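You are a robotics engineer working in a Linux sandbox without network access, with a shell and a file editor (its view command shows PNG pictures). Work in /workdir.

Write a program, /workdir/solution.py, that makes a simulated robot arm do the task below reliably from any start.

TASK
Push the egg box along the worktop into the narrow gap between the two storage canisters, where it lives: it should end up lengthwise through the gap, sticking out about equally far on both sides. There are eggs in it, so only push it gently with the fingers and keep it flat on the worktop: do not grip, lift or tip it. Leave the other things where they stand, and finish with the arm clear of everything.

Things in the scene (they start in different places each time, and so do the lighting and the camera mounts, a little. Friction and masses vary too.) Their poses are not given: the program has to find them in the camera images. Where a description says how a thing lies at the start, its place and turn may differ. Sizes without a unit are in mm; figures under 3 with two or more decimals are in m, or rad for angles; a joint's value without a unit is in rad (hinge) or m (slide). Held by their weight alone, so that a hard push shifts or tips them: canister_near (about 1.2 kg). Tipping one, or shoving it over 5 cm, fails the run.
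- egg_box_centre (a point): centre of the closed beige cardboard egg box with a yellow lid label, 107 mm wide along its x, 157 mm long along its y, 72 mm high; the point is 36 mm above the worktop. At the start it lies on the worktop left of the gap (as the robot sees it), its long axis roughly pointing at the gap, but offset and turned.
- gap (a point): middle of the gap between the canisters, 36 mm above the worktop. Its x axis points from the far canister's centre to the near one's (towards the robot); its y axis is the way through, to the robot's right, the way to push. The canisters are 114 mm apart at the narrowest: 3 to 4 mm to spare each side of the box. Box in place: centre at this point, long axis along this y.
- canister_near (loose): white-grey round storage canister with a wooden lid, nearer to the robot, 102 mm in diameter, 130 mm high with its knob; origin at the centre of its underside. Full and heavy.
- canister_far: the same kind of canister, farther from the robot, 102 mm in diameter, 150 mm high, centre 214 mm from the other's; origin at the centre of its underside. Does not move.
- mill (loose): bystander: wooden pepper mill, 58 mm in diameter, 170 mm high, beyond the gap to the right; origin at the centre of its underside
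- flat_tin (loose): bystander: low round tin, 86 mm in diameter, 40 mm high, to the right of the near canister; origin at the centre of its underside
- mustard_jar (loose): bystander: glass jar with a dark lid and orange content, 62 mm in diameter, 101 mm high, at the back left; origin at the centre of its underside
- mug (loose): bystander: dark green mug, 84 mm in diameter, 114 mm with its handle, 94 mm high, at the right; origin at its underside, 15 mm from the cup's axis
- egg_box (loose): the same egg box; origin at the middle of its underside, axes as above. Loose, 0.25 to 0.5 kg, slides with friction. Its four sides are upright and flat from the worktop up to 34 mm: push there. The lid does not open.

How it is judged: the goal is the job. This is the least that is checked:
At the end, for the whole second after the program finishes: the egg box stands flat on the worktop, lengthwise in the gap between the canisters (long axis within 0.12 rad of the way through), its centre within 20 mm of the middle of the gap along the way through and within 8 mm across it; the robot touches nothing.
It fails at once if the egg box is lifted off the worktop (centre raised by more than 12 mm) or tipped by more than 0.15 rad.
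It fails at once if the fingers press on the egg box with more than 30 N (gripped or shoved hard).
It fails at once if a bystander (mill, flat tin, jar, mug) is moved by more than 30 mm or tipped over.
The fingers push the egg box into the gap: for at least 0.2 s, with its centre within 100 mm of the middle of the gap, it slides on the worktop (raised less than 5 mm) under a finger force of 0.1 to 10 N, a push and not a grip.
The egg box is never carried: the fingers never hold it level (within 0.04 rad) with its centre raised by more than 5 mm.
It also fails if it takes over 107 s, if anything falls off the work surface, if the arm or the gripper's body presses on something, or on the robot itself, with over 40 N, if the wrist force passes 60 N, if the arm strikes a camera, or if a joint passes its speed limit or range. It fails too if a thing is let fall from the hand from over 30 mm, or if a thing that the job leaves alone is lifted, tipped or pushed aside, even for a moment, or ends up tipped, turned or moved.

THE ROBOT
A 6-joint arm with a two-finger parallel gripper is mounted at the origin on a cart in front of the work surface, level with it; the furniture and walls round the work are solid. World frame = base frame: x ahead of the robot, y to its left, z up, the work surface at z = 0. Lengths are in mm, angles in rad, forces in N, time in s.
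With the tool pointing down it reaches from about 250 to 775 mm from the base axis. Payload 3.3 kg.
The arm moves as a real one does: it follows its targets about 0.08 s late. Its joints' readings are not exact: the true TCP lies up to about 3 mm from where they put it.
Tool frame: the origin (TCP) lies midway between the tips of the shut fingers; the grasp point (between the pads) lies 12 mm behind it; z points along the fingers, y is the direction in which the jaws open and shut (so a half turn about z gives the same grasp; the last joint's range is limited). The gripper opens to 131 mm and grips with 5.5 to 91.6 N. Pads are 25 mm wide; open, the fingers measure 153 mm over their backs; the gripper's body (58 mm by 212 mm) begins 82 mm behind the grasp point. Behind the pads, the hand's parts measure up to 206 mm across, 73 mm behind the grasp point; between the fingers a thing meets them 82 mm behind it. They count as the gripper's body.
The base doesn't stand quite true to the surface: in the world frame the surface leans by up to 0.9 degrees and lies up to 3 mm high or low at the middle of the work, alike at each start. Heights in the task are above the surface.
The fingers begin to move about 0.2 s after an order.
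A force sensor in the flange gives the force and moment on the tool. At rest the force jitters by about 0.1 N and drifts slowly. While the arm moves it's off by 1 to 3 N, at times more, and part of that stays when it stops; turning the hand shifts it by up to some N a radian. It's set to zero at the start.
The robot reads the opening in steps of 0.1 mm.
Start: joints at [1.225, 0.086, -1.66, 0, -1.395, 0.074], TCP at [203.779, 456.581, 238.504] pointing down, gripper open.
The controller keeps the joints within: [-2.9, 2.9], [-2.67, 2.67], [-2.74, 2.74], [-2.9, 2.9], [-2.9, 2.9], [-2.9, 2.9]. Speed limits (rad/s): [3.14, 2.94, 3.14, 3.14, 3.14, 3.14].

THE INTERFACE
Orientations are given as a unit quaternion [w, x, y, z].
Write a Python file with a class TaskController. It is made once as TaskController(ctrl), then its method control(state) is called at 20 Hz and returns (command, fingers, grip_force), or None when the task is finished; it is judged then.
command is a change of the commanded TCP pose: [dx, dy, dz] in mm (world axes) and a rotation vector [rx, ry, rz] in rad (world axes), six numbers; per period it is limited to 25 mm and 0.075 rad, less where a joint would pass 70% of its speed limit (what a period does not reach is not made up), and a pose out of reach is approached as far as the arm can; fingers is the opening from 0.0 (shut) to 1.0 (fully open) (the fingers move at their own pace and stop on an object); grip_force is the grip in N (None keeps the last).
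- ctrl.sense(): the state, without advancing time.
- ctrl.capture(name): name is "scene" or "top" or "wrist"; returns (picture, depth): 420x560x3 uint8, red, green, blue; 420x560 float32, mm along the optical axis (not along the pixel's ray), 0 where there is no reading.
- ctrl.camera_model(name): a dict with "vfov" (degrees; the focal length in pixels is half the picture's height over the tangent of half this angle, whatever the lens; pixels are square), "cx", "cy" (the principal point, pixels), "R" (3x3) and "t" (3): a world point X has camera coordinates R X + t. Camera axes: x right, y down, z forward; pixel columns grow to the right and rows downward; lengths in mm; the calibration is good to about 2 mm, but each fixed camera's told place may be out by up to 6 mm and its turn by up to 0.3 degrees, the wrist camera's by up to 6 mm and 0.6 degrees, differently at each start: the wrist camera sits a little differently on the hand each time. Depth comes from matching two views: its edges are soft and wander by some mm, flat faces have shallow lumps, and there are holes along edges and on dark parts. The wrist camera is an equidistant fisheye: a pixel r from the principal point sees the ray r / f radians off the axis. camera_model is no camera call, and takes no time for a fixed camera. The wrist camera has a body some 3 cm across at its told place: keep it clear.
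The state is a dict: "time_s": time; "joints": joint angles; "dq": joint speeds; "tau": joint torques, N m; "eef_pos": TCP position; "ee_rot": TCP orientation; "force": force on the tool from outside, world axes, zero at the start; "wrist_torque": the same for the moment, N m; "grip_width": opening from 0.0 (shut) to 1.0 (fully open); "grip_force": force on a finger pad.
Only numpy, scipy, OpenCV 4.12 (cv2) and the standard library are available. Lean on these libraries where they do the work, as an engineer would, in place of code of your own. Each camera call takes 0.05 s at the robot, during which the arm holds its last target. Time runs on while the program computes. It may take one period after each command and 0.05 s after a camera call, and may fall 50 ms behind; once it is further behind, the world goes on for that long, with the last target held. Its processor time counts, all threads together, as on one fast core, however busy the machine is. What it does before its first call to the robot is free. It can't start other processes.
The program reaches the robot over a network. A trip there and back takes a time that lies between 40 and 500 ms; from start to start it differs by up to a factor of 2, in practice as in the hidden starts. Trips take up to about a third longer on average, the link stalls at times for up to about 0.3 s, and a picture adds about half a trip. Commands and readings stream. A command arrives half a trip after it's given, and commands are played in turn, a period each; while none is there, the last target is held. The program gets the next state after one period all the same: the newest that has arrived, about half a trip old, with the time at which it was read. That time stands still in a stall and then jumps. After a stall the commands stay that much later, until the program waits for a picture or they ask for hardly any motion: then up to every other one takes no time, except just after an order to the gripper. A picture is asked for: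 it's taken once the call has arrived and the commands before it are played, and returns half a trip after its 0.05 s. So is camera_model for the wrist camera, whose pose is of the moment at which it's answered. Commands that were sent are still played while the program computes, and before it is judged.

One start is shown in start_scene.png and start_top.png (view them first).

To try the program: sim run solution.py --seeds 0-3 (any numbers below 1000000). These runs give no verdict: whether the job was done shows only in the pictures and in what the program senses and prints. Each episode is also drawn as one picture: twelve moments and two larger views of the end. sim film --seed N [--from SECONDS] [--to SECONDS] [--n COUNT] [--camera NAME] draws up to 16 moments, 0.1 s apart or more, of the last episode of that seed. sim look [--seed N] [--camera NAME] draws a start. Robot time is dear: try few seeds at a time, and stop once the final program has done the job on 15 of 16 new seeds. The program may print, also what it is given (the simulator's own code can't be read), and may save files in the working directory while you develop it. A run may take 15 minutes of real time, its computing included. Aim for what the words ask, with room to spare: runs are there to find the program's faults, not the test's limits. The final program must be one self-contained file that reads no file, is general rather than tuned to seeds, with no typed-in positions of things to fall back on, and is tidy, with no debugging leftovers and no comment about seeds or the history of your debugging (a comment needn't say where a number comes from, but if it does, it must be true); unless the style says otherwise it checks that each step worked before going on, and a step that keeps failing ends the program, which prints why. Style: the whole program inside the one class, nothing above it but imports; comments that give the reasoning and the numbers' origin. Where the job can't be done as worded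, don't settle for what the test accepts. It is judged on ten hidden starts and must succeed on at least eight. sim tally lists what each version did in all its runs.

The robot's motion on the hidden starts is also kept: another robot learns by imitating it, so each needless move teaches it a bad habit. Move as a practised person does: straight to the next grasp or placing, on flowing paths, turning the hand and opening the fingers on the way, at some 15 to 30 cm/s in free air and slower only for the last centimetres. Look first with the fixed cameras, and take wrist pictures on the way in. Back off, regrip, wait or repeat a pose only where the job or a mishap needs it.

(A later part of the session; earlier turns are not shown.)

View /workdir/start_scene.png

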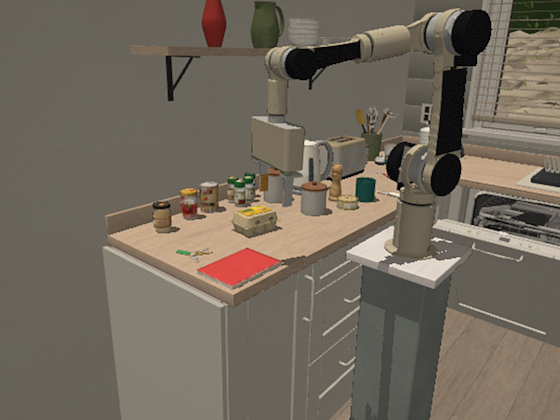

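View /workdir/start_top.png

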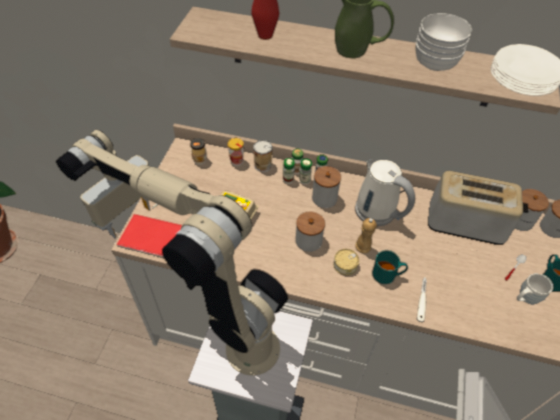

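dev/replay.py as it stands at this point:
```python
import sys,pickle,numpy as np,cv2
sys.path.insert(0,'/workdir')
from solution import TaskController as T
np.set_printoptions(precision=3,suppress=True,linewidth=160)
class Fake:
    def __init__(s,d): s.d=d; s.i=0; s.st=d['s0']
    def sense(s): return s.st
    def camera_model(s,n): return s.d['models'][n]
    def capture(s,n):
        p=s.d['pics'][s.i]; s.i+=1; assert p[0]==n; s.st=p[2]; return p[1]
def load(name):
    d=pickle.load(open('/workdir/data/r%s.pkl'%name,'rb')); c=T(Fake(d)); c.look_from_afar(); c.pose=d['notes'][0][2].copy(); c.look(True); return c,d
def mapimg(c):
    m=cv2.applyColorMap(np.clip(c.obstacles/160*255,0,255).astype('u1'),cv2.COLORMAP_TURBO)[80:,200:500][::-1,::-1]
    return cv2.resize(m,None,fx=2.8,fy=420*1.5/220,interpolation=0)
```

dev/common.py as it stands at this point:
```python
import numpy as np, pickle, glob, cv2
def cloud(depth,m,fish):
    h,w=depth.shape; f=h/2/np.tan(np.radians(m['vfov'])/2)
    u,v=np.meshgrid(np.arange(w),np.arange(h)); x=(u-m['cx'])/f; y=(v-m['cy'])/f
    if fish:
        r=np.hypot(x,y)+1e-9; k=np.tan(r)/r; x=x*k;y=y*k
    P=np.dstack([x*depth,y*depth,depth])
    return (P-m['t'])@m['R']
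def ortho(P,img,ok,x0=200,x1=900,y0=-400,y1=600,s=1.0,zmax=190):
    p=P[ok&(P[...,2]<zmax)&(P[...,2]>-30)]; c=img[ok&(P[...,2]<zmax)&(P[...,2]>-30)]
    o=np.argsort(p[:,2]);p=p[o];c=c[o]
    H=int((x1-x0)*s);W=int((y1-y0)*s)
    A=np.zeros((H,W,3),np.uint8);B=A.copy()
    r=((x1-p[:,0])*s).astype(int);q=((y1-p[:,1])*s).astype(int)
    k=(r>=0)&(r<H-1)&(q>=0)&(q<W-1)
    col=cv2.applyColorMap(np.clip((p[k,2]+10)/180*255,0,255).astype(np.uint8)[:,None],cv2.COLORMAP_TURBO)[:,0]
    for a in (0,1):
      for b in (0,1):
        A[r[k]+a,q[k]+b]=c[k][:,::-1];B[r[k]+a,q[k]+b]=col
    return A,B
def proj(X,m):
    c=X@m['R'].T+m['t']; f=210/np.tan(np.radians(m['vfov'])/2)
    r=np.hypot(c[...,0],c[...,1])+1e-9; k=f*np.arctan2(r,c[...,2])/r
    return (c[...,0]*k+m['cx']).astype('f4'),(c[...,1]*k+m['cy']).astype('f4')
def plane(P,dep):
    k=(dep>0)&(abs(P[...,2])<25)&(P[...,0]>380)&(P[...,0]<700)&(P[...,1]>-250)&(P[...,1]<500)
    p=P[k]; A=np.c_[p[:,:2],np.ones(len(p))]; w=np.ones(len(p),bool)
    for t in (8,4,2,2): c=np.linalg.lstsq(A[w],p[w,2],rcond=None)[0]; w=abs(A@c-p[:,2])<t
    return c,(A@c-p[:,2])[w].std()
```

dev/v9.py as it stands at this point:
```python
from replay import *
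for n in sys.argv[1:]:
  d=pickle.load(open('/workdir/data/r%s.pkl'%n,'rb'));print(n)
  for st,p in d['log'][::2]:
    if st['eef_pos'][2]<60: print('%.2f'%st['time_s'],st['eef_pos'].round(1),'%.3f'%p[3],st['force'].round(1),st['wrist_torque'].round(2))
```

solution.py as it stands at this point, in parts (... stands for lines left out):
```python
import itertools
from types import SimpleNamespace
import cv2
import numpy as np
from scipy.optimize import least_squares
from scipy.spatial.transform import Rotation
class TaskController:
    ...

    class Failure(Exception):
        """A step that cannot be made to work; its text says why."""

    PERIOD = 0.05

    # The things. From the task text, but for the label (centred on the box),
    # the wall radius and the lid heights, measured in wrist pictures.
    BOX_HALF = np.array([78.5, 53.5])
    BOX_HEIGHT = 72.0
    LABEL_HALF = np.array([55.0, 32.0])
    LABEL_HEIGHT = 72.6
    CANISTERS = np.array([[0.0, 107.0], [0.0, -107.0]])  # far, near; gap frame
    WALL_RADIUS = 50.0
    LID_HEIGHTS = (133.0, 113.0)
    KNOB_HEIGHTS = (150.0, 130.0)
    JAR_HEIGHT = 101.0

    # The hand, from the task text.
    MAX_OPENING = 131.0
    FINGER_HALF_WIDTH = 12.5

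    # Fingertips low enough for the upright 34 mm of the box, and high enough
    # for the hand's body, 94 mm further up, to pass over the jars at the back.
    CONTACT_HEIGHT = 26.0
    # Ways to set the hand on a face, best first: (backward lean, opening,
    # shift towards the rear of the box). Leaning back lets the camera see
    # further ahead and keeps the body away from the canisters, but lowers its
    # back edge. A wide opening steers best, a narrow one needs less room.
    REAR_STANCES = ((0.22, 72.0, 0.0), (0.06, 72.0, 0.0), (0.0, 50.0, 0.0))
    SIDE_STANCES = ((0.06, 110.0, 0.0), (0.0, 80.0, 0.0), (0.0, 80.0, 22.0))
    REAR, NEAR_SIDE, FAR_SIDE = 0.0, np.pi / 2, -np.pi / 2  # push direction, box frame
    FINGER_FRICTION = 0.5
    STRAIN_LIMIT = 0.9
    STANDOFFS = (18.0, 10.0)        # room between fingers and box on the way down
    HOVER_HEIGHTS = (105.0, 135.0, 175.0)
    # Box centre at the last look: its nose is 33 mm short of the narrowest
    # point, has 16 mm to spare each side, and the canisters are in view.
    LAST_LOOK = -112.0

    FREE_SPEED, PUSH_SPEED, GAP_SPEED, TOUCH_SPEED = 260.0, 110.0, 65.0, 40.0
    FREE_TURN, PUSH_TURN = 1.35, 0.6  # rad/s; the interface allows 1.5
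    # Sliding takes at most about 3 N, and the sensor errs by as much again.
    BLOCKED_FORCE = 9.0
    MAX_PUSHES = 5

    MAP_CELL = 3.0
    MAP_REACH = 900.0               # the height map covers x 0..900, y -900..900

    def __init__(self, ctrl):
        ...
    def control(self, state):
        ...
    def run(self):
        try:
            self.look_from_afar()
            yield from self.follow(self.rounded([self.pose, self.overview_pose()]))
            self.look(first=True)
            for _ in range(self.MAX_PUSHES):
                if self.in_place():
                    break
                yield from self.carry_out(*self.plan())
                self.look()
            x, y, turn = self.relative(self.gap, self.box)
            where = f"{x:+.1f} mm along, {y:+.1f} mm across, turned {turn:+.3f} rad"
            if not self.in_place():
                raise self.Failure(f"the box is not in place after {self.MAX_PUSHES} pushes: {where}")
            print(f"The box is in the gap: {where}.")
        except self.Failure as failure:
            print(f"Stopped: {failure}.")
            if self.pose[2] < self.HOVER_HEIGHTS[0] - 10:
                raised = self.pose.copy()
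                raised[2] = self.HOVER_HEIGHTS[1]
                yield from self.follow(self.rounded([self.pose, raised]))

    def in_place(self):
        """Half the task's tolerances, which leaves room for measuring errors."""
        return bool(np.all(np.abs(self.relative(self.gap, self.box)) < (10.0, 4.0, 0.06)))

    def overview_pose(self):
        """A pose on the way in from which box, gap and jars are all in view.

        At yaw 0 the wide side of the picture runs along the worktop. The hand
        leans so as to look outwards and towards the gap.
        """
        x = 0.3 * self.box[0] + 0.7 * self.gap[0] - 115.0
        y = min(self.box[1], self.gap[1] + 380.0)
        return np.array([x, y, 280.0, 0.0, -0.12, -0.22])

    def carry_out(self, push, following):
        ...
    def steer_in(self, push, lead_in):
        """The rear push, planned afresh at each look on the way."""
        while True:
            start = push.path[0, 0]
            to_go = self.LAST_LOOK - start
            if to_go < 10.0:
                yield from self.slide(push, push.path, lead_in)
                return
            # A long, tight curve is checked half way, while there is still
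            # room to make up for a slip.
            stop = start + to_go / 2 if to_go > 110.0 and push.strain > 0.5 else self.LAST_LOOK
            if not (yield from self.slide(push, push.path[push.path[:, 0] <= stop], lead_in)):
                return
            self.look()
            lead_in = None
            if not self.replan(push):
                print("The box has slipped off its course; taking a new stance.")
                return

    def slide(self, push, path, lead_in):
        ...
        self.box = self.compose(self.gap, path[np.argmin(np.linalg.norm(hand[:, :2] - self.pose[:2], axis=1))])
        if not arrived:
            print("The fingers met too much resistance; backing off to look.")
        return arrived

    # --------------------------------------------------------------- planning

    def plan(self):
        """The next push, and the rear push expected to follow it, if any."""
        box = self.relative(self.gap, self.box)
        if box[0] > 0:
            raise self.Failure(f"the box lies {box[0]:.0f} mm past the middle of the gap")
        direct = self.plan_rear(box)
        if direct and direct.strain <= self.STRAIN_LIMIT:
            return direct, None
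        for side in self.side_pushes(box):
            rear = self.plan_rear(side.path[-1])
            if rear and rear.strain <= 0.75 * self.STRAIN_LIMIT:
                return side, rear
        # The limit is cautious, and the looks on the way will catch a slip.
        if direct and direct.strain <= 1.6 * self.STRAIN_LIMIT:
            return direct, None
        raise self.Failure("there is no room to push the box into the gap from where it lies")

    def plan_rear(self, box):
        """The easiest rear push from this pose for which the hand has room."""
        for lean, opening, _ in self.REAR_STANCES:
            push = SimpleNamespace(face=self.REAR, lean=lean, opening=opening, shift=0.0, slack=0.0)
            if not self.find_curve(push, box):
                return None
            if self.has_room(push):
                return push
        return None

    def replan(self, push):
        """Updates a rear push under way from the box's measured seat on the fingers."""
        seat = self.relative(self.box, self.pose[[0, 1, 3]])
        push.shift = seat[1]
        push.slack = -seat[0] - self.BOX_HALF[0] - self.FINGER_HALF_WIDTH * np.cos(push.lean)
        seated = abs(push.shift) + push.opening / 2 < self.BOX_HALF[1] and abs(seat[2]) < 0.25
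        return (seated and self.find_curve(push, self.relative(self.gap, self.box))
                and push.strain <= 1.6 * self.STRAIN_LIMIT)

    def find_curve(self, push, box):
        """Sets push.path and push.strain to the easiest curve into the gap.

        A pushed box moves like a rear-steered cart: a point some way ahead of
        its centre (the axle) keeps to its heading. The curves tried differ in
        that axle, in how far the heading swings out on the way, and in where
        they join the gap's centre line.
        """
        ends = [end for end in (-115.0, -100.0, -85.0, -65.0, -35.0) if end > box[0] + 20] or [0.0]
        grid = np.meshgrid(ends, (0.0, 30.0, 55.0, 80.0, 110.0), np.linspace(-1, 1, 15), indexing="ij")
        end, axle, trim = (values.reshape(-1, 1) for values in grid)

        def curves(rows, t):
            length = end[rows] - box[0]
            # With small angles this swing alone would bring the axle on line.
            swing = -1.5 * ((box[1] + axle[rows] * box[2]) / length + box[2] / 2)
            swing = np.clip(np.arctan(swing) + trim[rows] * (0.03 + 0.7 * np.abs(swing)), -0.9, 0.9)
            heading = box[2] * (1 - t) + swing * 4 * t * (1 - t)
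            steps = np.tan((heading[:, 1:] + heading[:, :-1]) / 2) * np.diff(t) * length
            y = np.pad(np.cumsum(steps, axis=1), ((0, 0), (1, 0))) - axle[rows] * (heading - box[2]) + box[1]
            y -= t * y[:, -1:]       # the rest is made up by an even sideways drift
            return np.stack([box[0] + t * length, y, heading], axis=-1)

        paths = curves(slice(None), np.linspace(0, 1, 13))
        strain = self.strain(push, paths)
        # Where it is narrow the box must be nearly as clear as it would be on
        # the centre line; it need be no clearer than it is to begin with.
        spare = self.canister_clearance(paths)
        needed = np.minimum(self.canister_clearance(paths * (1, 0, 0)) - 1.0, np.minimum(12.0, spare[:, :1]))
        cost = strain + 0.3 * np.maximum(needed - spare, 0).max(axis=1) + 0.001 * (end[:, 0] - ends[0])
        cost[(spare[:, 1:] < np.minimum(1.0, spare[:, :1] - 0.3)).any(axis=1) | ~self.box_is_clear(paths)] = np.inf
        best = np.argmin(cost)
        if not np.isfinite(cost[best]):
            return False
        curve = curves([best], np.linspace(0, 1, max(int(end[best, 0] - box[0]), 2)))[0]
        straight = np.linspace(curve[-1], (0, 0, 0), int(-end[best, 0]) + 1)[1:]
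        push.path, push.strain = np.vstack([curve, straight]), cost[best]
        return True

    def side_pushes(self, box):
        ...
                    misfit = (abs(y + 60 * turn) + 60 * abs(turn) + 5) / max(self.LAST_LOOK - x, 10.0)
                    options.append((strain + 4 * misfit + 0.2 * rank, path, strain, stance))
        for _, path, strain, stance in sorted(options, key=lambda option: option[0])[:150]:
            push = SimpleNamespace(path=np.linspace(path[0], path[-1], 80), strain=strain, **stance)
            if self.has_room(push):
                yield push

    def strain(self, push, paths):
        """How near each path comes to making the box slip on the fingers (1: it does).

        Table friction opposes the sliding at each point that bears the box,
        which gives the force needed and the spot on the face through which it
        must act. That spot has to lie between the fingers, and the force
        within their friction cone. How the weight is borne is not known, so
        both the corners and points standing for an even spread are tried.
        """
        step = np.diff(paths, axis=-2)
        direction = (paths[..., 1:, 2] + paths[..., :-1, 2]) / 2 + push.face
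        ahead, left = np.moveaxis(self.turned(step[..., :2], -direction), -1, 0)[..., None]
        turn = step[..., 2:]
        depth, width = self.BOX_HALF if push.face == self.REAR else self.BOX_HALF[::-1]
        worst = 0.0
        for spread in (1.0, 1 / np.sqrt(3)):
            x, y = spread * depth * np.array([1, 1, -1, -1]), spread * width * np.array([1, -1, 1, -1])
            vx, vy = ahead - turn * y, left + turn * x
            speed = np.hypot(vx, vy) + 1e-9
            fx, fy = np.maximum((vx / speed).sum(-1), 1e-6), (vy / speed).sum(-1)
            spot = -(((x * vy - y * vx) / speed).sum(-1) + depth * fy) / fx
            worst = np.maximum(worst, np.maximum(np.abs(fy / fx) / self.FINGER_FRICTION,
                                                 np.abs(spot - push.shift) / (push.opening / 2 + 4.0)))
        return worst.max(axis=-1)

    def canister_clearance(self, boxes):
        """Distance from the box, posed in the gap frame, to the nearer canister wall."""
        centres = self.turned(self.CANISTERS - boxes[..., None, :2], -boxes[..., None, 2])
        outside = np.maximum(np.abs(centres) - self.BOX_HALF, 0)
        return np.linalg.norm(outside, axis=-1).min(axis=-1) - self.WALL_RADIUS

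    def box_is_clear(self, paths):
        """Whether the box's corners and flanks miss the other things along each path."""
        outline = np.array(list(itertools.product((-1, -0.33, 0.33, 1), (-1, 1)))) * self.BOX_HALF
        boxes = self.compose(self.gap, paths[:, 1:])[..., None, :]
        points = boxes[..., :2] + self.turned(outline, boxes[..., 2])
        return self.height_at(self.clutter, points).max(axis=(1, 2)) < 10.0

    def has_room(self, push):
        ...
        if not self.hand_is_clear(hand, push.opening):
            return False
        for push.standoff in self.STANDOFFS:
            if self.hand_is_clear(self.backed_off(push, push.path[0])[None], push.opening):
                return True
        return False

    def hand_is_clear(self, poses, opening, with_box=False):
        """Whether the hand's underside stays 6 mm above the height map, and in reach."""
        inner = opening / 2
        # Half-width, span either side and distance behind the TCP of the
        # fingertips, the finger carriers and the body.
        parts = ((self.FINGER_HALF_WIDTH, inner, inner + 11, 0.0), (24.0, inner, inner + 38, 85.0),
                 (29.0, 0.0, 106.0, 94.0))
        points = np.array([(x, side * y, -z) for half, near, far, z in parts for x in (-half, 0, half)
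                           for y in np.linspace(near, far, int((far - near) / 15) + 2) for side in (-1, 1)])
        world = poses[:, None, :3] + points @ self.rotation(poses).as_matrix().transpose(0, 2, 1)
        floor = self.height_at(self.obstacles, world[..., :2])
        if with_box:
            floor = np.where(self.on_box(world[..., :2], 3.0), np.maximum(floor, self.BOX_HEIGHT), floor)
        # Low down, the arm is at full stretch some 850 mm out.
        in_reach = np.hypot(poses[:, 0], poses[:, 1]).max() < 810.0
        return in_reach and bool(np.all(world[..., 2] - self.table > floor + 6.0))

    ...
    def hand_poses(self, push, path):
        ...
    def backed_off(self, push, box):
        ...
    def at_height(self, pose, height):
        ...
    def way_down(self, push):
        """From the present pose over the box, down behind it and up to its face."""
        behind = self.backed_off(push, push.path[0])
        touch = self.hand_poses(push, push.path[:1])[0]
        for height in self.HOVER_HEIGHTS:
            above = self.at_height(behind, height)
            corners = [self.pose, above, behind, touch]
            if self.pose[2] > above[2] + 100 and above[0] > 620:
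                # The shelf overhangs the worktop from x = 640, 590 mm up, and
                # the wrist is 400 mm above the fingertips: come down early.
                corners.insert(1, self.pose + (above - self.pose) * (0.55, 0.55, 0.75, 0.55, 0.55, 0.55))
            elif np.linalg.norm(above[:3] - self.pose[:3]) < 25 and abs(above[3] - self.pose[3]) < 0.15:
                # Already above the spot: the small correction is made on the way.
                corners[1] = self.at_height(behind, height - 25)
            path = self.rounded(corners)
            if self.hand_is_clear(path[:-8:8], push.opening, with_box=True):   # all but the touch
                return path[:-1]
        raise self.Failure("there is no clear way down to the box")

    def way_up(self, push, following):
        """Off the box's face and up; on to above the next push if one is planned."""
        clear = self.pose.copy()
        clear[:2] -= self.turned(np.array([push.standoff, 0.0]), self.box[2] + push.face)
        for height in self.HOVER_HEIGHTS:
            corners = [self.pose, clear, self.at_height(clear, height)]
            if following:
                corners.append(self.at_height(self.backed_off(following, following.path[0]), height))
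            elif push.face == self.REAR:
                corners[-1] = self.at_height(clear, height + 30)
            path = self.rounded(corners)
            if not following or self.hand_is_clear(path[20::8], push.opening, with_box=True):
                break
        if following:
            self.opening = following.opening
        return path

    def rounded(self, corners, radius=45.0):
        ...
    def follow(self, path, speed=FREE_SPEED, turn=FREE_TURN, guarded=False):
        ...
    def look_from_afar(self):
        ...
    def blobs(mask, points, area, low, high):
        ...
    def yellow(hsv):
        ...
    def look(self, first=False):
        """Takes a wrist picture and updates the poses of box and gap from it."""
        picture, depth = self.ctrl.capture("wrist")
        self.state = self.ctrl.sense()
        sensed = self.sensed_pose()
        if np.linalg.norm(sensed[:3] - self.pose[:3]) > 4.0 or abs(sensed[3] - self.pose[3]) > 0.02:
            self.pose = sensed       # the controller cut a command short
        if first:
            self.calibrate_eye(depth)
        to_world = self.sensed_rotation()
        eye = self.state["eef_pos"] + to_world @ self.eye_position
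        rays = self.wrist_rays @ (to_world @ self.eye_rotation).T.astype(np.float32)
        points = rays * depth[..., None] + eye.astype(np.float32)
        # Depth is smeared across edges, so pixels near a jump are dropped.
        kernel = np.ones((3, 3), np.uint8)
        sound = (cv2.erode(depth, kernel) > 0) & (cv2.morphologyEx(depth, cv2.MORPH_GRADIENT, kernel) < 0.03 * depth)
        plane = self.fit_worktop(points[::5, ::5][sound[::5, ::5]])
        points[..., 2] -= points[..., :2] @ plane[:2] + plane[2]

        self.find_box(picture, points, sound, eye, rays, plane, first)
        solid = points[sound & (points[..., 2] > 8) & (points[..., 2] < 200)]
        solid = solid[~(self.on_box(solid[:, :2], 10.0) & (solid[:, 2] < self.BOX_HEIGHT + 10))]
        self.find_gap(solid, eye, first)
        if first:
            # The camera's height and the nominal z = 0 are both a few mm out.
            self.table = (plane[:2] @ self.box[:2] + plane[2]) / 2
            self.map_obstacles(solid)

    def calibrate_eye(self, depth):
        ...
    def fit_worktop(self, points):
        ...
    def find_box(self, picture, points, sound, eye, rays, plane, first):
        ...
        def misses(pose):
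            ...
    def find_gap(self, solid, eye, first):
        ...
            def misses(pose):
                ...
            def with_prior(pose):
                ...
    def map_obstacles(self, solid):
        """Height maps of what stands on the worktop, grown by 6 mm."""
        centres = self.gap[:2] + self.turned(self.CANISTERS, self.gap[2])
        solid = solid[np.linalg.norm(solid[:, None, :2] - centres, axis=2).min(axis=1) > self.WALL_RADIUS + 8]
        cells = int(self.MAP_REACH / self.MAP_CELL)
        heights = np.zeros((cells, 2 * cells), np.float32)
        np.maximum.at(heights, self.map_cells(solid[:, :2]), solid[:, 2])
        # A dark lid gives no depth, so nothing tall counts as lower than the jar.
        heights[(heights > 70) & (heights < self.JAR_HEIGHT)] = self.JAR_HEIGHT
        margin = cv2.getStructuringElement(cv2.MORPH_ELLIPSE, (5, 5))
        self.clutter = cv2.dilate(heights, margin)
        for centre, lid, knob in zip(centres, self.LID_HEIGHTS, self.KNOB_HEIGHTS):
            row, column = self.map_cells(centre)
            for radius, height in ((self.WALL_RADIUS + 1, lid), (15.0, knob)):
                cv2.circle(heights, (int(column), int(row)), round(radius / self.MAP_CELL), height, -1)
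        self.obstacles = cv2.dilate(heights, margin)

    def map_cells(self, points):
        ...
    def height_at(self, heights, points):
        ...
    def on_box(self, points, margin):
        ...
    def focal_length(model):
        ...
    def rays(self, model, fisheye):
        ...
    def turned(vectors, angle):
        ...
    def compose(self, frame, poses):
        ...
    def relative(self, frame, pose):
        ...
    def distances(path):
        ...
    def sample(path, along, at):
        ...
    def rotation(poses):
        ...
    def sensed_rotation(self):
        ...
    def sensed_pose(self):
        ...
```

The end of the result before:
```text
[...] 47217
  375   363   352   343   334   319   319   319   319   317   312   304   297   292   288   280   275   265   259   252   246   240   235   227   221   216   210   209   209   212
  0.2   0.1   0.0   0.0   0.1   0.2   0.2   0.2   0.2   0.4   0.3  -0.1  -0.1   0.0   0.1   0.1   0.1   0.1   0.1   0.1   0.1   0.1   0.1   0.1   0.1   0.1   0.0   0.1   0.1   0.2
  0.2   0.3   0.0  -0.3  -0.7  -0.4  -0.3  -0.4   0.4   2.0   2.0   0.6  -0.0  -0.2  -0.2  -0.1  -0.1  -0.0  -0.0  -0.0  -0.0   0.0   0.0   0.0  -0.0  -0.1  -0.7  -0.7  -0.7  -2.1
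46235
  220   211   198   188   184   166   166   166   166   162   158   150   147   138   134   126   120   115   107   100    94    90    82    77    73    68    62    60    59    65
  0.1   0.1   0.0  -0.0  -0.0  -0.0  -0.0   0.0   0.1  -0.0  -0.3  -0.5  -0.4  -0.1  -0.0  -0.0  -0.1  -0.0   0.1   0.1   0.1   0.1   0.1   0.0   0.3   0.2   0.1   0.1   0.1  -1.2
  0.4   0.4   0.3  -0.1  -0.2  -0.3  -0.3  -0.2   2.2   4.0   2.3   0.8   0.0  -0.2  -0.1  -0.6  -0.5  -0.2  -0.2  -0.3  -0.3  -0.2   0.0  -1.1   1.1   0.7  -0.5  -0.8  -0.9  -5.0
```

```bash
cd /workdir/dev; cat > v11.py <<'E'
from replay import *
from scipy.optimize import least_squares
from common import proj
tiles=[]
for n in sys.argv[1:]:
    c,d=load(n); print(n)
    orig=c.find_gap; keep={}
    def fg(solid,eye,first): keep['s']=solid; keep['e']=eye; orig(solid,eye,first)
    c.find_gap=fg
    fw=c.fit_worktop
    def f2(p): keep['pl']=fw(p); return keep['pl']
    c.fit_worktop=f2
    for k in range(1,len(d['notes'])):
        c.box,c.gap,c.pose=[a.copy() for a in d['notes'][k]]; c.look()
        w=keep['s']; w=w[(w[:,2]>12)&(w[:,2]<95)]; out=[]
        for cen in c.gap[:2]+c.turned(c.CANISTERS,c.gap[2]):
            r=w[abs(np.linalg.norm(w[:,:2]-cen,axis=1)-50)<4][:,:2]; t=keep['e'][:2]-cen; t/=np.linalg.norm(t); r=r[(r-cen)@t>25]
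            if len(r)>20:
                s=least_squares(lambda x:np.linalg.norm(r-x,axis=1)-50,cen,loss='soft_l1'); out.append((len(r),c.turned(s.x-cen,-c.gap[2]).round(1).tolist()))
        print('  z %.0f'%c.pose[2],c.relative(c.gap,c.box),out)
        if k>=len(d['notes'])-2:
            R=(c.sensed_rotation()@c.eye_rotation).T; m=dict(c.wrist,R=R,t=-R@keep['e']); img=cv2.resize(d['pics'][k+2][1][0][:320,:,::-1],None,fx=1.7,fy=1.7,interpolation=cv2.INTER_CUBIC); pl=keep['pl']
            def draw(xy,h):
                u,v=proj(np.c_[xy,xy@pl[:2]+pl[2]+h],m)
                for a,b in zip(u,v): cv2.circle(img,(int((a+.5)*1.7),int((b+.5)*1.7)),1,(255,0,0),-1)
            a=np.linspace(0,6.28,50)
            for cen,h in zip(c.gap[:2]+c.turned(c.CANISTERS,c.gap[2]),c.LID_HEIGHTS): draw(cen+50*np.c_[np.cos(a),np.sin(a)],0); draw(cen+51*np.c_[np.cos(a),np.sin(a)],h)
            sq=np.vstack([np.linspace(p,q,12) for p,q in [((1,1),(1,-1)),((1,-1),(-1,-1)),((-1,-1),(-1,1)),((-1,1),(1,1))]])
            draw(c.box[:2]+c.turned(sq*c.LABEL_HALF,c.box[2]),72.6); draw(c.box[:2]+c.turned(sq*c.BOX_HALF,c.box[2]),37)
            tiles.append(img)
cv2.imwrite('a.png',np.vstack([np.hstack(tiles[i:i+2]) for i in range(0,len(tiles),2)]))
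E
python v11.py 52981 47217 46235
```

View /workdir/dev/a.png

```text
52981
  z 26 [-114.141  -10.588    0.115] [(1879, [0.2, -1.2]), (4941, [0.2, 0.9])]
  z 137 [-0.66  -0.561 -0.001] [(152, [0.6, -0.8]), (814, [0.3, 0.3])]
47217
  z 104 [-181.593   -0.346    0.007] [(244, [0.1, -0.3]), (521, [-0.1, 0.3])]
  z 22 [-110.142   -0.356   -0.005] [(3944, [-0.1, -0.1]), (3842, [0.2, 0.4])]
  z 134 [-0.586 -0.349  0.002] [(137, [-0.7, 0.8]), (773, [-0.1, -0.1])]
46235
  z 25 [-108.704    2.059   -0.091] [(2937, [-0.2, 0.4]), (1278, [0.0, -0.1])]
  z 134 [-0.041 -2.911 -0.007] [(443, [0.0, 0.0])]
```

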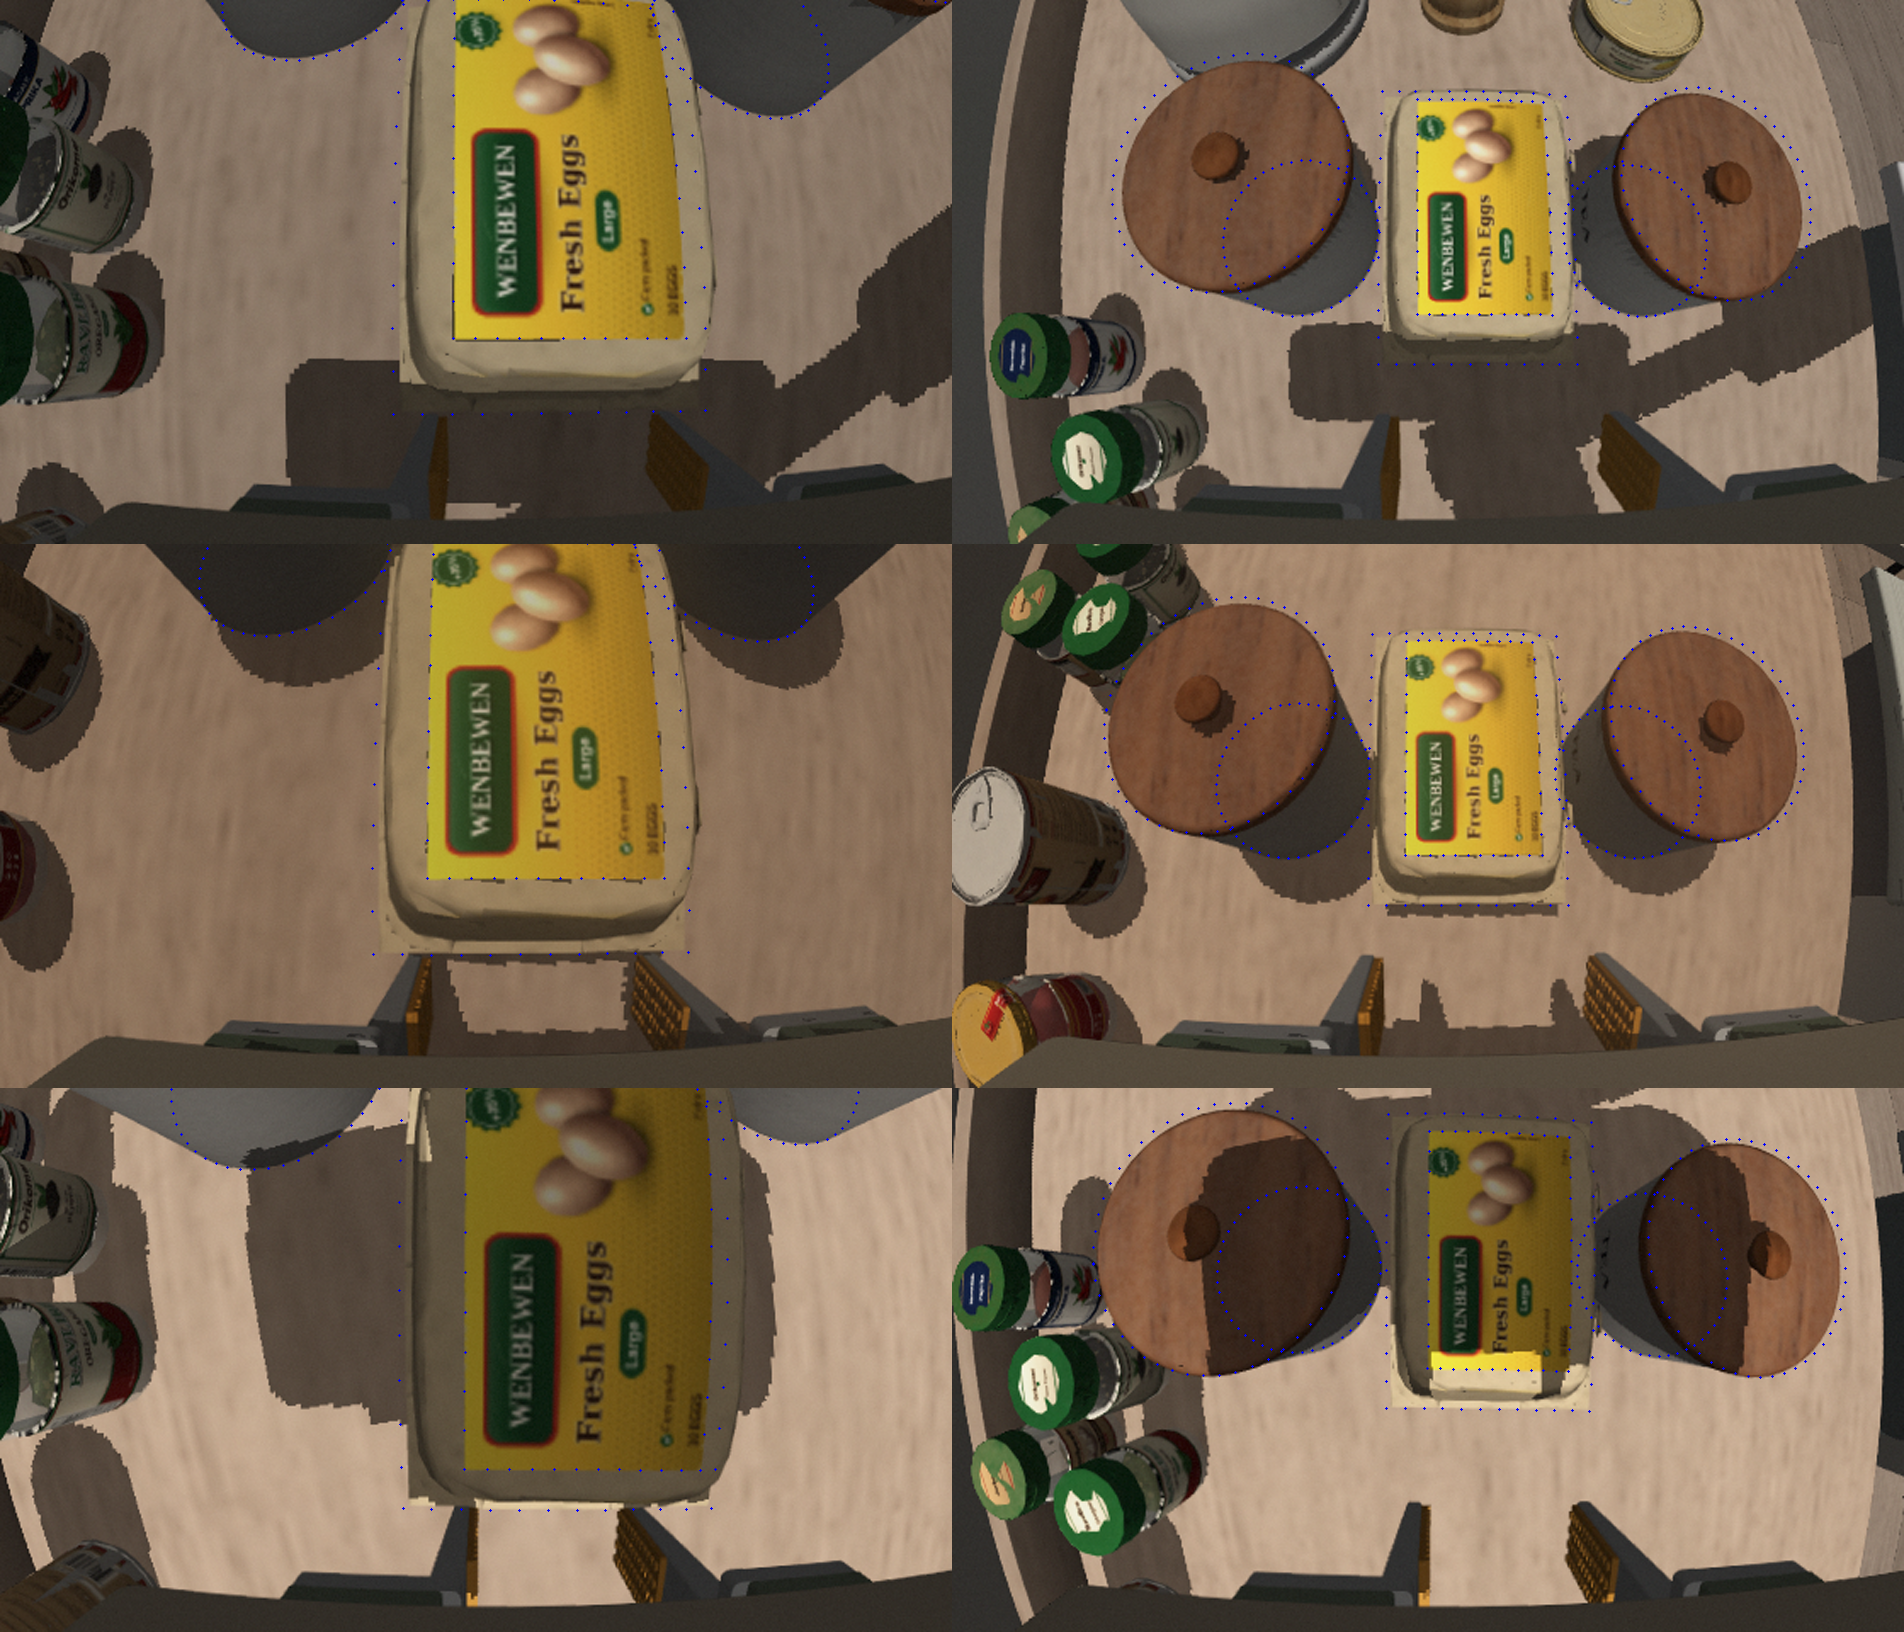

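```bash
cd /workdir; python - <<'E'
s=open('solution.py').read()
def rep(a,b):
    global s
    assert s.count(a)==1,(s.count(a),a); s=s.replace(a,b)
rep("    JAR_HEIGHT = 101.0\n","    TALLEST_JAR = 109.0\n")
rep("the wall radius and the lid heights, measured in wrist pictures.","the wall radius and the lids' and jars' heights, measured in wrist pictures.")
rep("    FINGER_FRICTION = 0.5\n    STRAIN_LIMIT = 0.9\n","    FINGER_FRICTION = 0.55          # in test pushes the box still held at 0.6\n    STRAIN_LIMIT = 0.85             # see strain()\n")
rep("""    # Sliding takes at most about 3 N, and the sensor errs by as much again.
    BLOCKED_FORCE = 9.0""","""    # Sliding takes up to about 4 N, and the sensor errs by as much again.
    BLOCKED_FORCE = 12.0""")
rep("""            if self.pose[2] < self.HOVER_HEIGHTS[0] - 10:
                raised = self.pose.copy()
                raised[2] = self.HOVER_HEIGHTS[1]
                yield from self.follow(self.rounded([self.pose, raised]))
""","")
rep('''"""Half the task's tolerances, which leaves room for measuring errors."""''','''"""Tighter than the task's tolerances, to leave room for measuring errors."""''')
rep("(10.0, 4.0, 0.06)","(10.0, 5.5, 0.06)")
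rep("x = 0.3 * self.box[0] + 0.7 * self.gap[0] - 115.0","x = min(self.box[0] - 50.0, self.gap[0] - 95.0)")
rep("leans so as to look outwards and towards the gap.","leans so as to look outwards and towards the gap, and stays short of\n        box and canisters so that the fingers do not hide them.")
rep("""            self.look()
            lead_in = None
""","""            try:
                self.look()
            except self.Failure as failure:
                print(f"Rising for a better view: {failure}.")
                return
            lead_in = None
""")
rep("""        seat = self.relative(self.box, self.pose[[0, 1, 3]])
""","""        hand = self.sensed_pose()[[0, 1, 3]]
        seat = self.relative(self.box, hand)
        if abs(seat[2]) < 0.015:
            # The box is flush with both fingers, so an angle this small is the
            # camera's own error (up to 0.6 degrees): turn the picture back by it.
            true_view = hand + (0, 0, seat[2])
            self.box, self.gap = (self.compose(true_view, self.relative(hand, seen)) for seen in (self.box, self.gap))
""")
rep("(-115.0, -100.0, -85.0, -65.0, -35.0)","(-130.0, -115.0, -100.0, -85.0, -65.0, -35.0)")
rep("""        cost = strain + 0.3 * np.maximum(needed - spare, 0).max(axis=1) + 0.001 * (end[:, 0] - ends[0])
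""","""        strain += 0.3 * np.maximum(needed - spare, 0).max(axis=1)
        # Among curves that are easy enough, those that line up early are safer.
        cost = np.maximum(strain, 0.45 + 0.25 * strain) + 0.004 * end[:, 0]
""")
rep("np.vstack([curve, straight]), cost[best]","np.vstack([curve, straight]), strain[best]")
rep("""        within their friction cone. How the weight is borne is not known, so
        both the corners and points standing for an even spread are tried.""","""        within their friction cone. Four points at 0.58 of the box's half sizes
        stand for an evenly spread weight, which is about how it behaved in
        test pushes; a narrower and a wider spread are tried to be safe.""")
rep("(1.0, 1 / np.sqrt(3))","(0.5, 0.75)")
rep("(push.opening / 2 + 4.0)","(push.opening / 2 + 7.0)")
rep("""        # Low down, the arm is at full stretch some 850 mm out.
        in_reach = np.hypot(poses[:, 0], poses[:, 1]).max() < 810.0
        return in_reach and bool(np.all(world[..., 2] - self.table > floor + 6.0))
""","""        return self.in_reach(poses) and bool(np.all(world[..., 2] - self.table > floor + 6.0))

    def in_reach(self, poses):
        \"\"\"Whether the arm can take these poses; its sizes were fitted to its joint readings.\"\"\"
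        wrist = poses[:, :3] - 348.0 * self.rotation(poses).apply((0, 0, 1))
        radius = np.hypot(wrist[:, 0], wrist[:, 1])
        # The last joint (range 2.9) makes up the yaw that the first does not
        # give. The arm's plane passes 37 mm beside the base, and leaning adds a little.
        last_joint = (np.arctan2(wrist[:, 1], wrist[:, 0]) + 37.0 / radius - poses[:, 3]
                      + 0.25 * np.linalg.norm(poses[:, 4:], axis=1))
        return radius.max() < 810.0 and last_joint.max() < 2.82   # full stretch is about 850
""")
rep("""        solid = points[sound & (points[..., 2] > 8) & (points[..., 2] < 200)]
        solid = solid[~(self.on_box(solid[:, :2], 10.0) & (solid[:, 2] < self.BOX_HEIGHT + 10))]
        self.find_gap(solid, eye, first)
""","""        solid = sound & (points[..., 2] > 8) & (points[..., 2] < 200)
        self.find_gap(self.without_box(points[solid], 4.0), eye, first)
""")
rep("""            self.map_obstacles(solid)
""","""            # A jar cut off by the top of the picture is taller than it shows.
            points[:3, :, 2] = np.maximum(points[:3, :, 2], self.TALLEST_JAR)
            self.map_obstacles(self.without_box(points[solid], 10.0))

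    def without_box(self, points, margin):
        return points[~(self.on_box(points[:, :2], margin) & (points[:, 2] < self.BOX_HEIGHT + 10))]
""")
rep("""        # A dark lid gives no depth, so nothing tall counts as lower than the jar.
        heights[(heights > 70) & (heights < self.JAR_HEIGHT)] = self.JAR_HEIGHT
""","")
open('solution.py','w').write(s)
E
cd dev; cat > mc.py <<'E'
from replay import *
import time,collections
c,d=load('47217')
# joint-6 model check
for n in ['47217','53760','58046']:
    L=pickle.load(open('/workdir/data/r%s.pkl'%n,'rb'))['log']; e=[]
    for st,_ in L:
        c.state=st;p=c.sensed_pose();w=p[:3]-348*c.rotation(p).apply((0,0,1))
        if p[3]<-1.3: e.append(st['joints'][5]-(np.arctan2(w[1],w[0])+37/np.hypot(*w[:2])-p[3]+.25*np.linalg.norm(p[4:])))
    print(min(e),max(e))
rng=np.random.default_rng(int(sys.argv[1]))
def disc(x,y,r,h):
    g=np.mgrid[-r:r+1:2,-r:r+1:2].reshape(2,-1).T; g=g[np.hypot(*g.T)<=r]; return np.c_[g+(x,y),np.full(len(g),h)]
static=[(755,295,30,109),(765,190,36,109),(718,65,23,107),(730,10,23,107),(775,45,23,107),(765,-45,23,107)]
book=np.array([(x,y,16) for x in range(230,388,3) for y in range(365,570,3)])
cnt=collections.Counter();N=0;cpu=[]
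while N<400:
    gap=np.array([rng.uniform(505,600),rng.uniform(-145,140),-np.pi/2+rng.uniform(-.15,.15)])
    box=np.array([rng.uniform(445,635),rng.uniform(95,335),-np.pi/2+rng.uniform(-.5,.35)])
    jar=np.array([rng.uniform(650,755),rng.uniform(400,480)])
    c.gap,c.box,c.table=gap,box,0.;b=c.relative(gap,box)
    if b[0]>-165 or c.canister_clearance(b)<20: continue
    far=gap[:2]+c.turned(c.CANISTERS[0],gap[2])
    if any(np.hypot(x-far[0],y-far[1])<r+55 for x,y,r,h in static): continue
    pts=np.vstack([disc(*s) for s in static]+[disc(*jar,31,103),book])
    if c.on_box(pts[:,:2],18).any(): continue
    c.map_obstacles(pts); c.pose=c.overview_pose(); N+=1; t=time.perf_counter()
    try:
        p,f=c.plan(); c.way_down(p); key='face %.1f'%p.face+(' strained' if p.strain>c.STRAIN_LIMIT else ''); cpu.append(time.perf_counter()-t)
        if f:
            c.pose=c.hand_poses(p,p.path)[-1]; c.box=c.compose(gap,p.path[-1]); w=c.way_up(p,f); c.pose=w[-1]
            if not c.hand_is_clear(w[20::8],p.opening,True): key+=' badup'
            p2,f2=c.plan(); c.way_down(p2); key+=' again' if f2 else ''
        cnt[key]+=1
        if 'strained' in key or 'bad' in key: print(key,b,gap,box,jar,p.strain)
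    except c.Failure as e: cnt[str(e)]+=1; print(e,b,gap,box,jar)
print(cnt,np.percentile(cpu,[50,90,100]))
E
OMP_NUM_THREADS=1 python mc.py 0
```

```text
-0.012618393840191366 0.06114501336348743
-0.033020059982617145 0.01585844217238508
-0.001403918875374055 0.00027187307064258093
there is no room to push the box into the gap from where it lies [-303.977   88.338   -0.234] [541.173 -22.514  -1.574] [630.528 281.166  -1.808] [678.333 469.05 ]
there is no room to push the box into the gap from where it lies [-328.086   92.698    0.412] [506.15   -7.343  -1.666] [629.61  310.448  -1.254] [713.406 441.213]
there is no room to push the box into the gap from where it lies [-205.309  108.083    0.304] [518.935 103.048  -1.569] [626.696 308.526  -1.265] [669.196 466.772]
there is no room to push the box into the gap from where it lies [-281.747   86.39     0.288] [523.685 -36.957  -1.62 ] [623.809 240.206  -1.331] [660.355 403.131]
face 0.0 strained [-261.077   54.749    0.327] [ 536.571 -143.928   -1.618] [603.695 114.244  -1.291] [695.158 439.557] 1.0617746179313927
there is no room to push the box into the gap from where it lies [-315.116   51.473   -0.213] [543.923 -14.929  -1.681] [629.637 292.643  -1.894] [717.716 408.418]
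there is no room to push the box into the gap from where it lies [-377.396   82.106    0.06 ] [ 530.041 -110.834   -1.629] [634.03  261.128  -1.569] [734.017 451.516]
there is no room to push the box into the gap from where it lies [-250.772   80.705   -0.307] [556.036 -86.271  -1.563] [634.83  165.107  -1.87 ] [727.731 471.241]
there is no room to push the box into the gap from where it lies [-409.979  133.67     0.306] [ 506.396 -117.63    -1.555] [633.737 294.36   -1.25 ] [747.69 471.65]
face 0.0 strained [-234.484   43.797    0.207] [ 560.958 -132.547   -1.568] [604.157 102.048  -1.361] [750.904 407.685] 0.953260011607894
there is no room to push the box into the gap from where it lies [-193.311   84.194    0.252] [536.221   9.212  -1.627] [631.084 197.516  -1.375] [659.433 475.765]
there is no room to push the box into the gap from where it lies [-399.966   92.578    0.22 ] [526.33  -79.424  -1.55 ] [610.585 322.378  -1.33 ] [673.091 473.397]
there is no room to push the box into the gap from where it lies [-349.268   87.76    -0.103] [ 535.746 -109.311   -1.591] [630.486 238.129  -1.694] [650.353 440.011]
face 0.0 strained [-193.086   50.457   -0.05 ] [560.335 -76.033  -1.662] [628.147 111.662  -1.712] [734.082 466.655] 1.3256118113851776
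there is no room to push the box into the gap from where it lies [-213.536  108.4     -0.269] [530.87   -0.869  -1.502] [624.394 219.588  -1.771] [684.83  400.315]
there is no room to push the box into the gap from where it lies [-179.63    51.291    0.176] [529.611 -43.942  -1.703] [604.118 127.366  -1.526] [679.586 406.931]
face 0.0 strained [-298.888   -6.749    0.447] [ 596.251 -104.954   -1.705] [629.533 192.152  -1.258] [715.824 424.008] 0.8598546333688545
there is no room to push the box into the gap from where it lies [-270.216   78.693    0.247] [516.05   39.001  -1.692] [626.802 297.735  -1.445] [653.036 438.378]
Counter({'face 0.0': 287, 'face 1.6': 63, 'face -1.6': 32, 'there is no room to push the box into the gap from where it lies': 14, 'face 0.0 strained': 4}) [0.018 0.031 0.181]
```

```bash
cd /workdir; (for s in $(seq 36 75); do p=$(sim look --seed $s --camera top | awk '{print $2}'); cp $p data/look_top_$s.png; done); cd dev; cat > v12.py <<'E'
from common import *
m=pickle.load(open(sorted(glob.glob('../data/g*'))[2],'rb'))['top_m'];C=-m['R'].T@m['t'];f=210/np.tan(np.radians(m['vfov'])/2)
def bp(u,v,z):
    r=np.c_[(u-m['cx'])/f,(v-m['cy'])/f,np.ones(len(u))]@m['R'];return (C+r*((z-C[2])/r[:,2:]))[:,:2]
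res=[]
for s in range(6,76):
    im=cv2.imread(f'../data/look_top_{s}.png');h=cv2.cvtColor(im,cv2.COLOR_BGR2HSV)
    y=cv2.inRange(h,(20,160,80),(36,255,255));y[:125]=0;y[250:]=0;y[:,:190]=0;y[:,300:]=0
    y=cv2.morphologyEx(y,cv2.MORPH_CLOSE,np.ones((3,3)))
    n,L,st,cen=cv2.connectedComponentsWithStats(y); ids=[i for i in range(1,n) if st[i,4]>50]
    j=min(ids,key=lambda i:cen[i][1]); off=np.array([755,295])-bp(cen[j][:1],cen[j][1:],108)[0]
    b=[i for i in ids if i!=j and st[i,4]>250]
    if not b: continue
    v,u=np.nonzero(L==max(b,key=lambda i:st[i,4]));(cx,cy),wh,a=cv2.minAreaRect((bp(u,v,72)+off).astype('f4'))
    a=np.radians(a+(90 if wh[0]<wh[1] else 0))%np.pi-np.pi/2
    res.append((round(cx),round(cy),round(a,2),s,round(max(wh)),round(min(wh))))
for r in sorted(res)[::-1]: print(*r)
E
python v12.py
```

```text
640 283 0.16 48 105 60
622 87 -0.42 73 106 61
620 237 -0.05 31 105 61
612 262 0.17 62 106 57
599 337 0.03 66 106 61
598 232 0.16 47 107 60
591 178 -0.01 45 107 61
590 317 0.46 75 105 60
589 207 0.24 55 107 59
585 322 0.32 28 101 58
585 235 -0.22 26 106 60
585 208 -0.07 29 106 61
583 183 0.13 17 110 63
578 305 -0.25 44 107 62
577 112 0.01 57 104 59
575 231 0.27 16 105 60
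575 132 -0.33 58 108 61
572 234 -0.2 69 106 60
572 147 -0.52 12 106 59
570 295 0.1 51 109 62
570 292 -0.07 63 105 60
566 295 0.3 9 105 57
566 215 0.11 18 106 61
561 270 0.13 33 104 58
552 141 -0.05 60 109 61
546 259 -0.09 19 104 61
546 252 -0.21 21 106 60
545 160 -0.44 52 109 62
535 197 -0.09 67 107 62
526 172 -0.29 27 108 62
517 154 0.01 74 108 62
503 131 -0.06 56 107 62
490 157 -0.19 43 108 62
476 160 -0.39 39 106 60
453 94 0.14 35 95 62
```

```bash
cd /workdir; python - <<'E'
s=open('solution.py').read()
def rep(a,b):
    global s
    assert s.count(a)==1,(s.count(a),a); s=s.replace(a,b)
rep("""    # shift towards the rear of the box). Leaning""","""    # shift to the left along the face). Leaning""")
rep("""    REAR_STANCES = ((0.22, 72.0, 0.0), (0.06, 72.0, 0.0), (0.0, 50.0, 0.0))
    SIDE_STANCES = ((0.06, 110.0, 0.0), (0.0, 80.0, 0.0), (0.0, 80.0, 22.0))
""","""    REAR_STANCES = ((0.22, 72, 0), (0.06, 72, 0), (0.0, 50, 0), (0.0, 30, 0), (0.0, 50, -12), (0.0, 30, -12))
    SIDE_STANCES = ((0.06, 110, 0), (0.0, 80, 0), (0.0, 80, 22), (0.0, 80, -22),
                    (0.0, 40, 0), (0.0, 40, 15), (0.0, 40, -15))
""")
rep("STANDOFFS = (18.0, 10.0)        #","STANDOFFS = (18.0, 11.0, 6.0)   #")
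a=s.index("    def plan(self):");b=s.index("    def replan(")
s=s[:a]+'''    def plan(self):
        """The next push, and the rear push expected to follow it, if any."""
        box = self.relative(self.gap, self.box)
        if box[0] > 0:
            raise self.Failure(f"the box lies {box[0]:.0f} mm past the middle of the gap")
        direct = self.plan_rear(box, self.STRAIN_LIMIT)
        if direct:
            return direct, None
        for side in itertools.islice(self.side_pushes(box), 12):
            rear = self.plan_rear(side.path[-1], 0.75 * self.STRAIN_LIMIT)
            if rear:
                return side, rear
        direct = self.plan_rear(box, self.STRAIN_AT_A_PINCH)
        if direct:
            return direct, None
        raise self.Failure("there is no room to push the box into the gap from where it lies")

    def plan_rear(self, box, limit):
        """The easiest rear push from this pose for which the hand has room, or None."""
        for stance in self.REAR_STANCES:
            push = self.take_stance(self.REAR, stance, box)
            if push and self.find_curve(push, box, limit):
                return push
        return None

    def take_stance(self, face, stance, box):
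        """A push, as yet without a path, if the hand can come down there; else None."""
        lean, opening, shift = stance
        push = SimpleNamespace(face=face, lean=lean, opening=opening, shift=shift, slack=0.0)
        for push.standoff in self.STANDOFFS:
            if self.hand_is_clear(self.backed_off(push, box)[None], opening).all():
                return push
        return None

'''+s[b:]
rep("    STRAIN_LIMIT = 0.85             # see strain()\n","""    # Limits on strain(). The estimate is cautious and the looks on the way
    # catch a slip, so it may be exceeded when nothing else will do.
    STRAIN_LIMIT, STRAIN_AT_A_PINCH = 0.85, 1.4
""")
rep("""        return (seated and self.find_curve(push, self.relative(self.gap, self.box))
                and push.strain <= 1.6 * self.STRAIN_LIMIT)
""","""        return seated and self.find_curve(push, self.relative(self.gap, self.box), self.STRAIN_AT_A_PINCH)
""")
rep("""    def find_curve(self, push, box):
        \"\"\"Sets push.path and push.strain to the easiest curve into the gap.""","""    def find_curve(self, push, box, limit):
        \"\"\"Sets push.path and push.strain to the easiest curve into the gap; False if there is none.""")
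a=s.index("        cost[(spare[:, 1:]");b=s.index("    def strain(")
s=s[:a]+'''        usable = (strain <= limit) & (spare[:, 1:] >= np.minimum(1.0, spare[:, :1] - 0.3)).all(axis=1)
        rows = np.flatnonzero(usable)[np.argsort(cost[usable])][:60]
        whole = np.concatenate([paths[rows], np.linspace(paths[rows, -1], (0, 0, 0), 6, axis=1)], axis=1)
        rows = rows[self.has_room(push, whole)]
        if len(rows) == 0:
            return False
        best = rows[0]
        curve = curves([best], np.linspace(0, 1, max(int(end[best, 0] - box[0]), 2)))[0]
        straight = np.linspace(curve[-1], (0, 0, 0), int(-end[best, 0]) + 1)[1:]
        push.path, push.strain = np.vstack([curve, straight]), strain[best]
        return True

    def side_pushes(self, box):
        """Workable pushes on a long side, those that end best lined up first."""
        goals = np.array(list(itertools.product(
            box[0] + np.arange(-40, 41, 10), (0, -15, 15, -30, 30, -50, 50), (0, -0.1, 0.1, -0.2, 0.2))))
        paths = np.linspace(box, goals, 9, axis=1)
        paths = paths[self.canister_clearance(paths)[:, 1:].min(axis=1) > 12.0]
        options = []
        for face, (rank, stance) in itertools.product((self.NEAR_SIDE, self.FAR_SIDE), enumerate(self.SIDE_STANCES)):
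            push = self.take_stance(face, stance, box)
            if not push:
                continue
            ahead = paths[(paths[:, -1, 1] - box[1]) * np.sign(face) > 12.0]
            for path, strain in zip(ahead, self.strain(push, ahead)):
                if strain <= self.STRAIN_LIMIT:
                    x, y, turn = path[-1]
                    # The less run-up is left, the more being out of line matters.
                    misfit = (abs(y + 60 * turn) + 60 * abs(turn) + 5) / max(self.LAST_LOOK - x, 10.0)
                    options.append((strain + 4 * misfit + 0.15 * rank, push, path, strain))
        for _, push, path, strain in sorted(options, key=lambda option: option[0]):
            if self.has_room(push, path[None])[0]:
                yield SimpleNamespace(path=np.linspace(path[0], path[-1], 80), strain=strain, **vars(push))

'''+s[b:]
a=s.index("    def box_is_clear(");b=s.index("    def hand_is_clear(")
s=s[:a]+'''    def has_room(self, push, paths):
        """For each path, whether box and hand miss the other things after its start."""
        if len(paths) == 0:
            return np.zeros(0, bool)
        poses = paths[:, 1:].reshape(-1, 3)
        outline = np.array(list(itertools.product((-1, -0.33, 0.33, 1), (-1, 1)))) * self.BOX_HALF
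        boxes = self.compose(self.gap, poses)[:, None]
        box_clear = self.height_at(self.clutter, boxes[..., :2] + self.turned(outline, boxes[..., 2])).max(axis=1) < 10
        hand_clear = self.hand_is_clear(self.hand_poses(push, poses), push.opening)
        return (box_clear & hand_clear).reshape(len(paths), -1).all(axis=1)

'''+s[b:]
rep('"""Whether the hand\'s underside stays 6 mm above the height map, and in reach."""','"""For each pose, whether it is in reach with the hand 6 mm above the height map."""')
rep("return self.in_reach(poses) and bool(np.all(world[..., 2] - self.table > floor + 6.0))","return self.in_reach(poses) & np.all(world[..., 2] - self.table > floor + 6.0, axis=1)")
rep("return radius.max() < 810.0 and last_joint.max() < 2.82 ","return (radius < 810.0) & (last_joint < 2.82) ")
rep("with_box=True):   # all but","with_box=True).all():   # all but")
rep("push.opening, with_box=True):\n                break","push.opening, with_box=True).all():\n                break")
open('solution.py','w').write(s)
E
cd dev; sed -i 's/p.opening,True): key/p.opening,True).all(): key/; s/uniform(445,635)/uniform(445,645)/; s/uniform(95,335)/uniform(85,340)/; s/uniform(-.5,.35)/uniform(-.52,.5)/' mc.py; OMP_NUM_THREADS=1 python mc.py 0
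```

```text
-0.012618393840191366 0.06114501336348743
-0.033020059982617145 0.01585844217238508
-0.001403918875374055 0.00027187307064258093
there is no room to push the box into the gap from where it lies [-318.52    60.874   -0.197] [543.923 -14.929  -1.681] [639.354 294.996  -1.878] [717.716 408.418]
there is no room to push the box into the gap from where it lies [-184.031   57.959    0.224] [528.629 -89.386  -1.587] [589.579  93.676  -1.363] [683.211 428.912]
face 0.0 strained [-245.078   90.653   -0.286] [556.036 -86.271  -1.563] [644.821 159.489  -1.85 ] [727.731 471.241] 0.8564831853969619
there is no room to push the box into the gap from where it lies [-190.271   94.173    0.371] [536.221   9.212  -1.627] [640.878 193.923  -1.256] [659.433 475.765]
there is no room to push the box into the gap from where it lies [-172.826   60.643    0.265] [529.611 -43.942  -1.703] [612.492 119.389  -1.438] [679.586 406.931]
there is no room to push the box into the gap from where it lies [-296.294    3.401    0.589] [ 596.251 -104.954   -1.705] [639.245 188.224  -1.116] [715.824 424.008]
there is no room to push the box into the gap from where it lies [-274.023   87.869    0.352] [516.05   39.001  -1.692] [636.371 300.406  -1.34 ] [653.036 438.378]
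face 0.0 strained [-375.941  131.478    0.31 ] [548.691 -74.486  -1.447] [632.665 314.829  -1.137] [658.331 462.378] 1.1504782557098787
Counter({'face 0.0': 290, 'face 1.6': 55, 'face -1.6': 47, 'there is no room to push the box into the gap from where it lies': 6, 'face 0.0 strained': 2}) [0.031 0.113 0.211]
```

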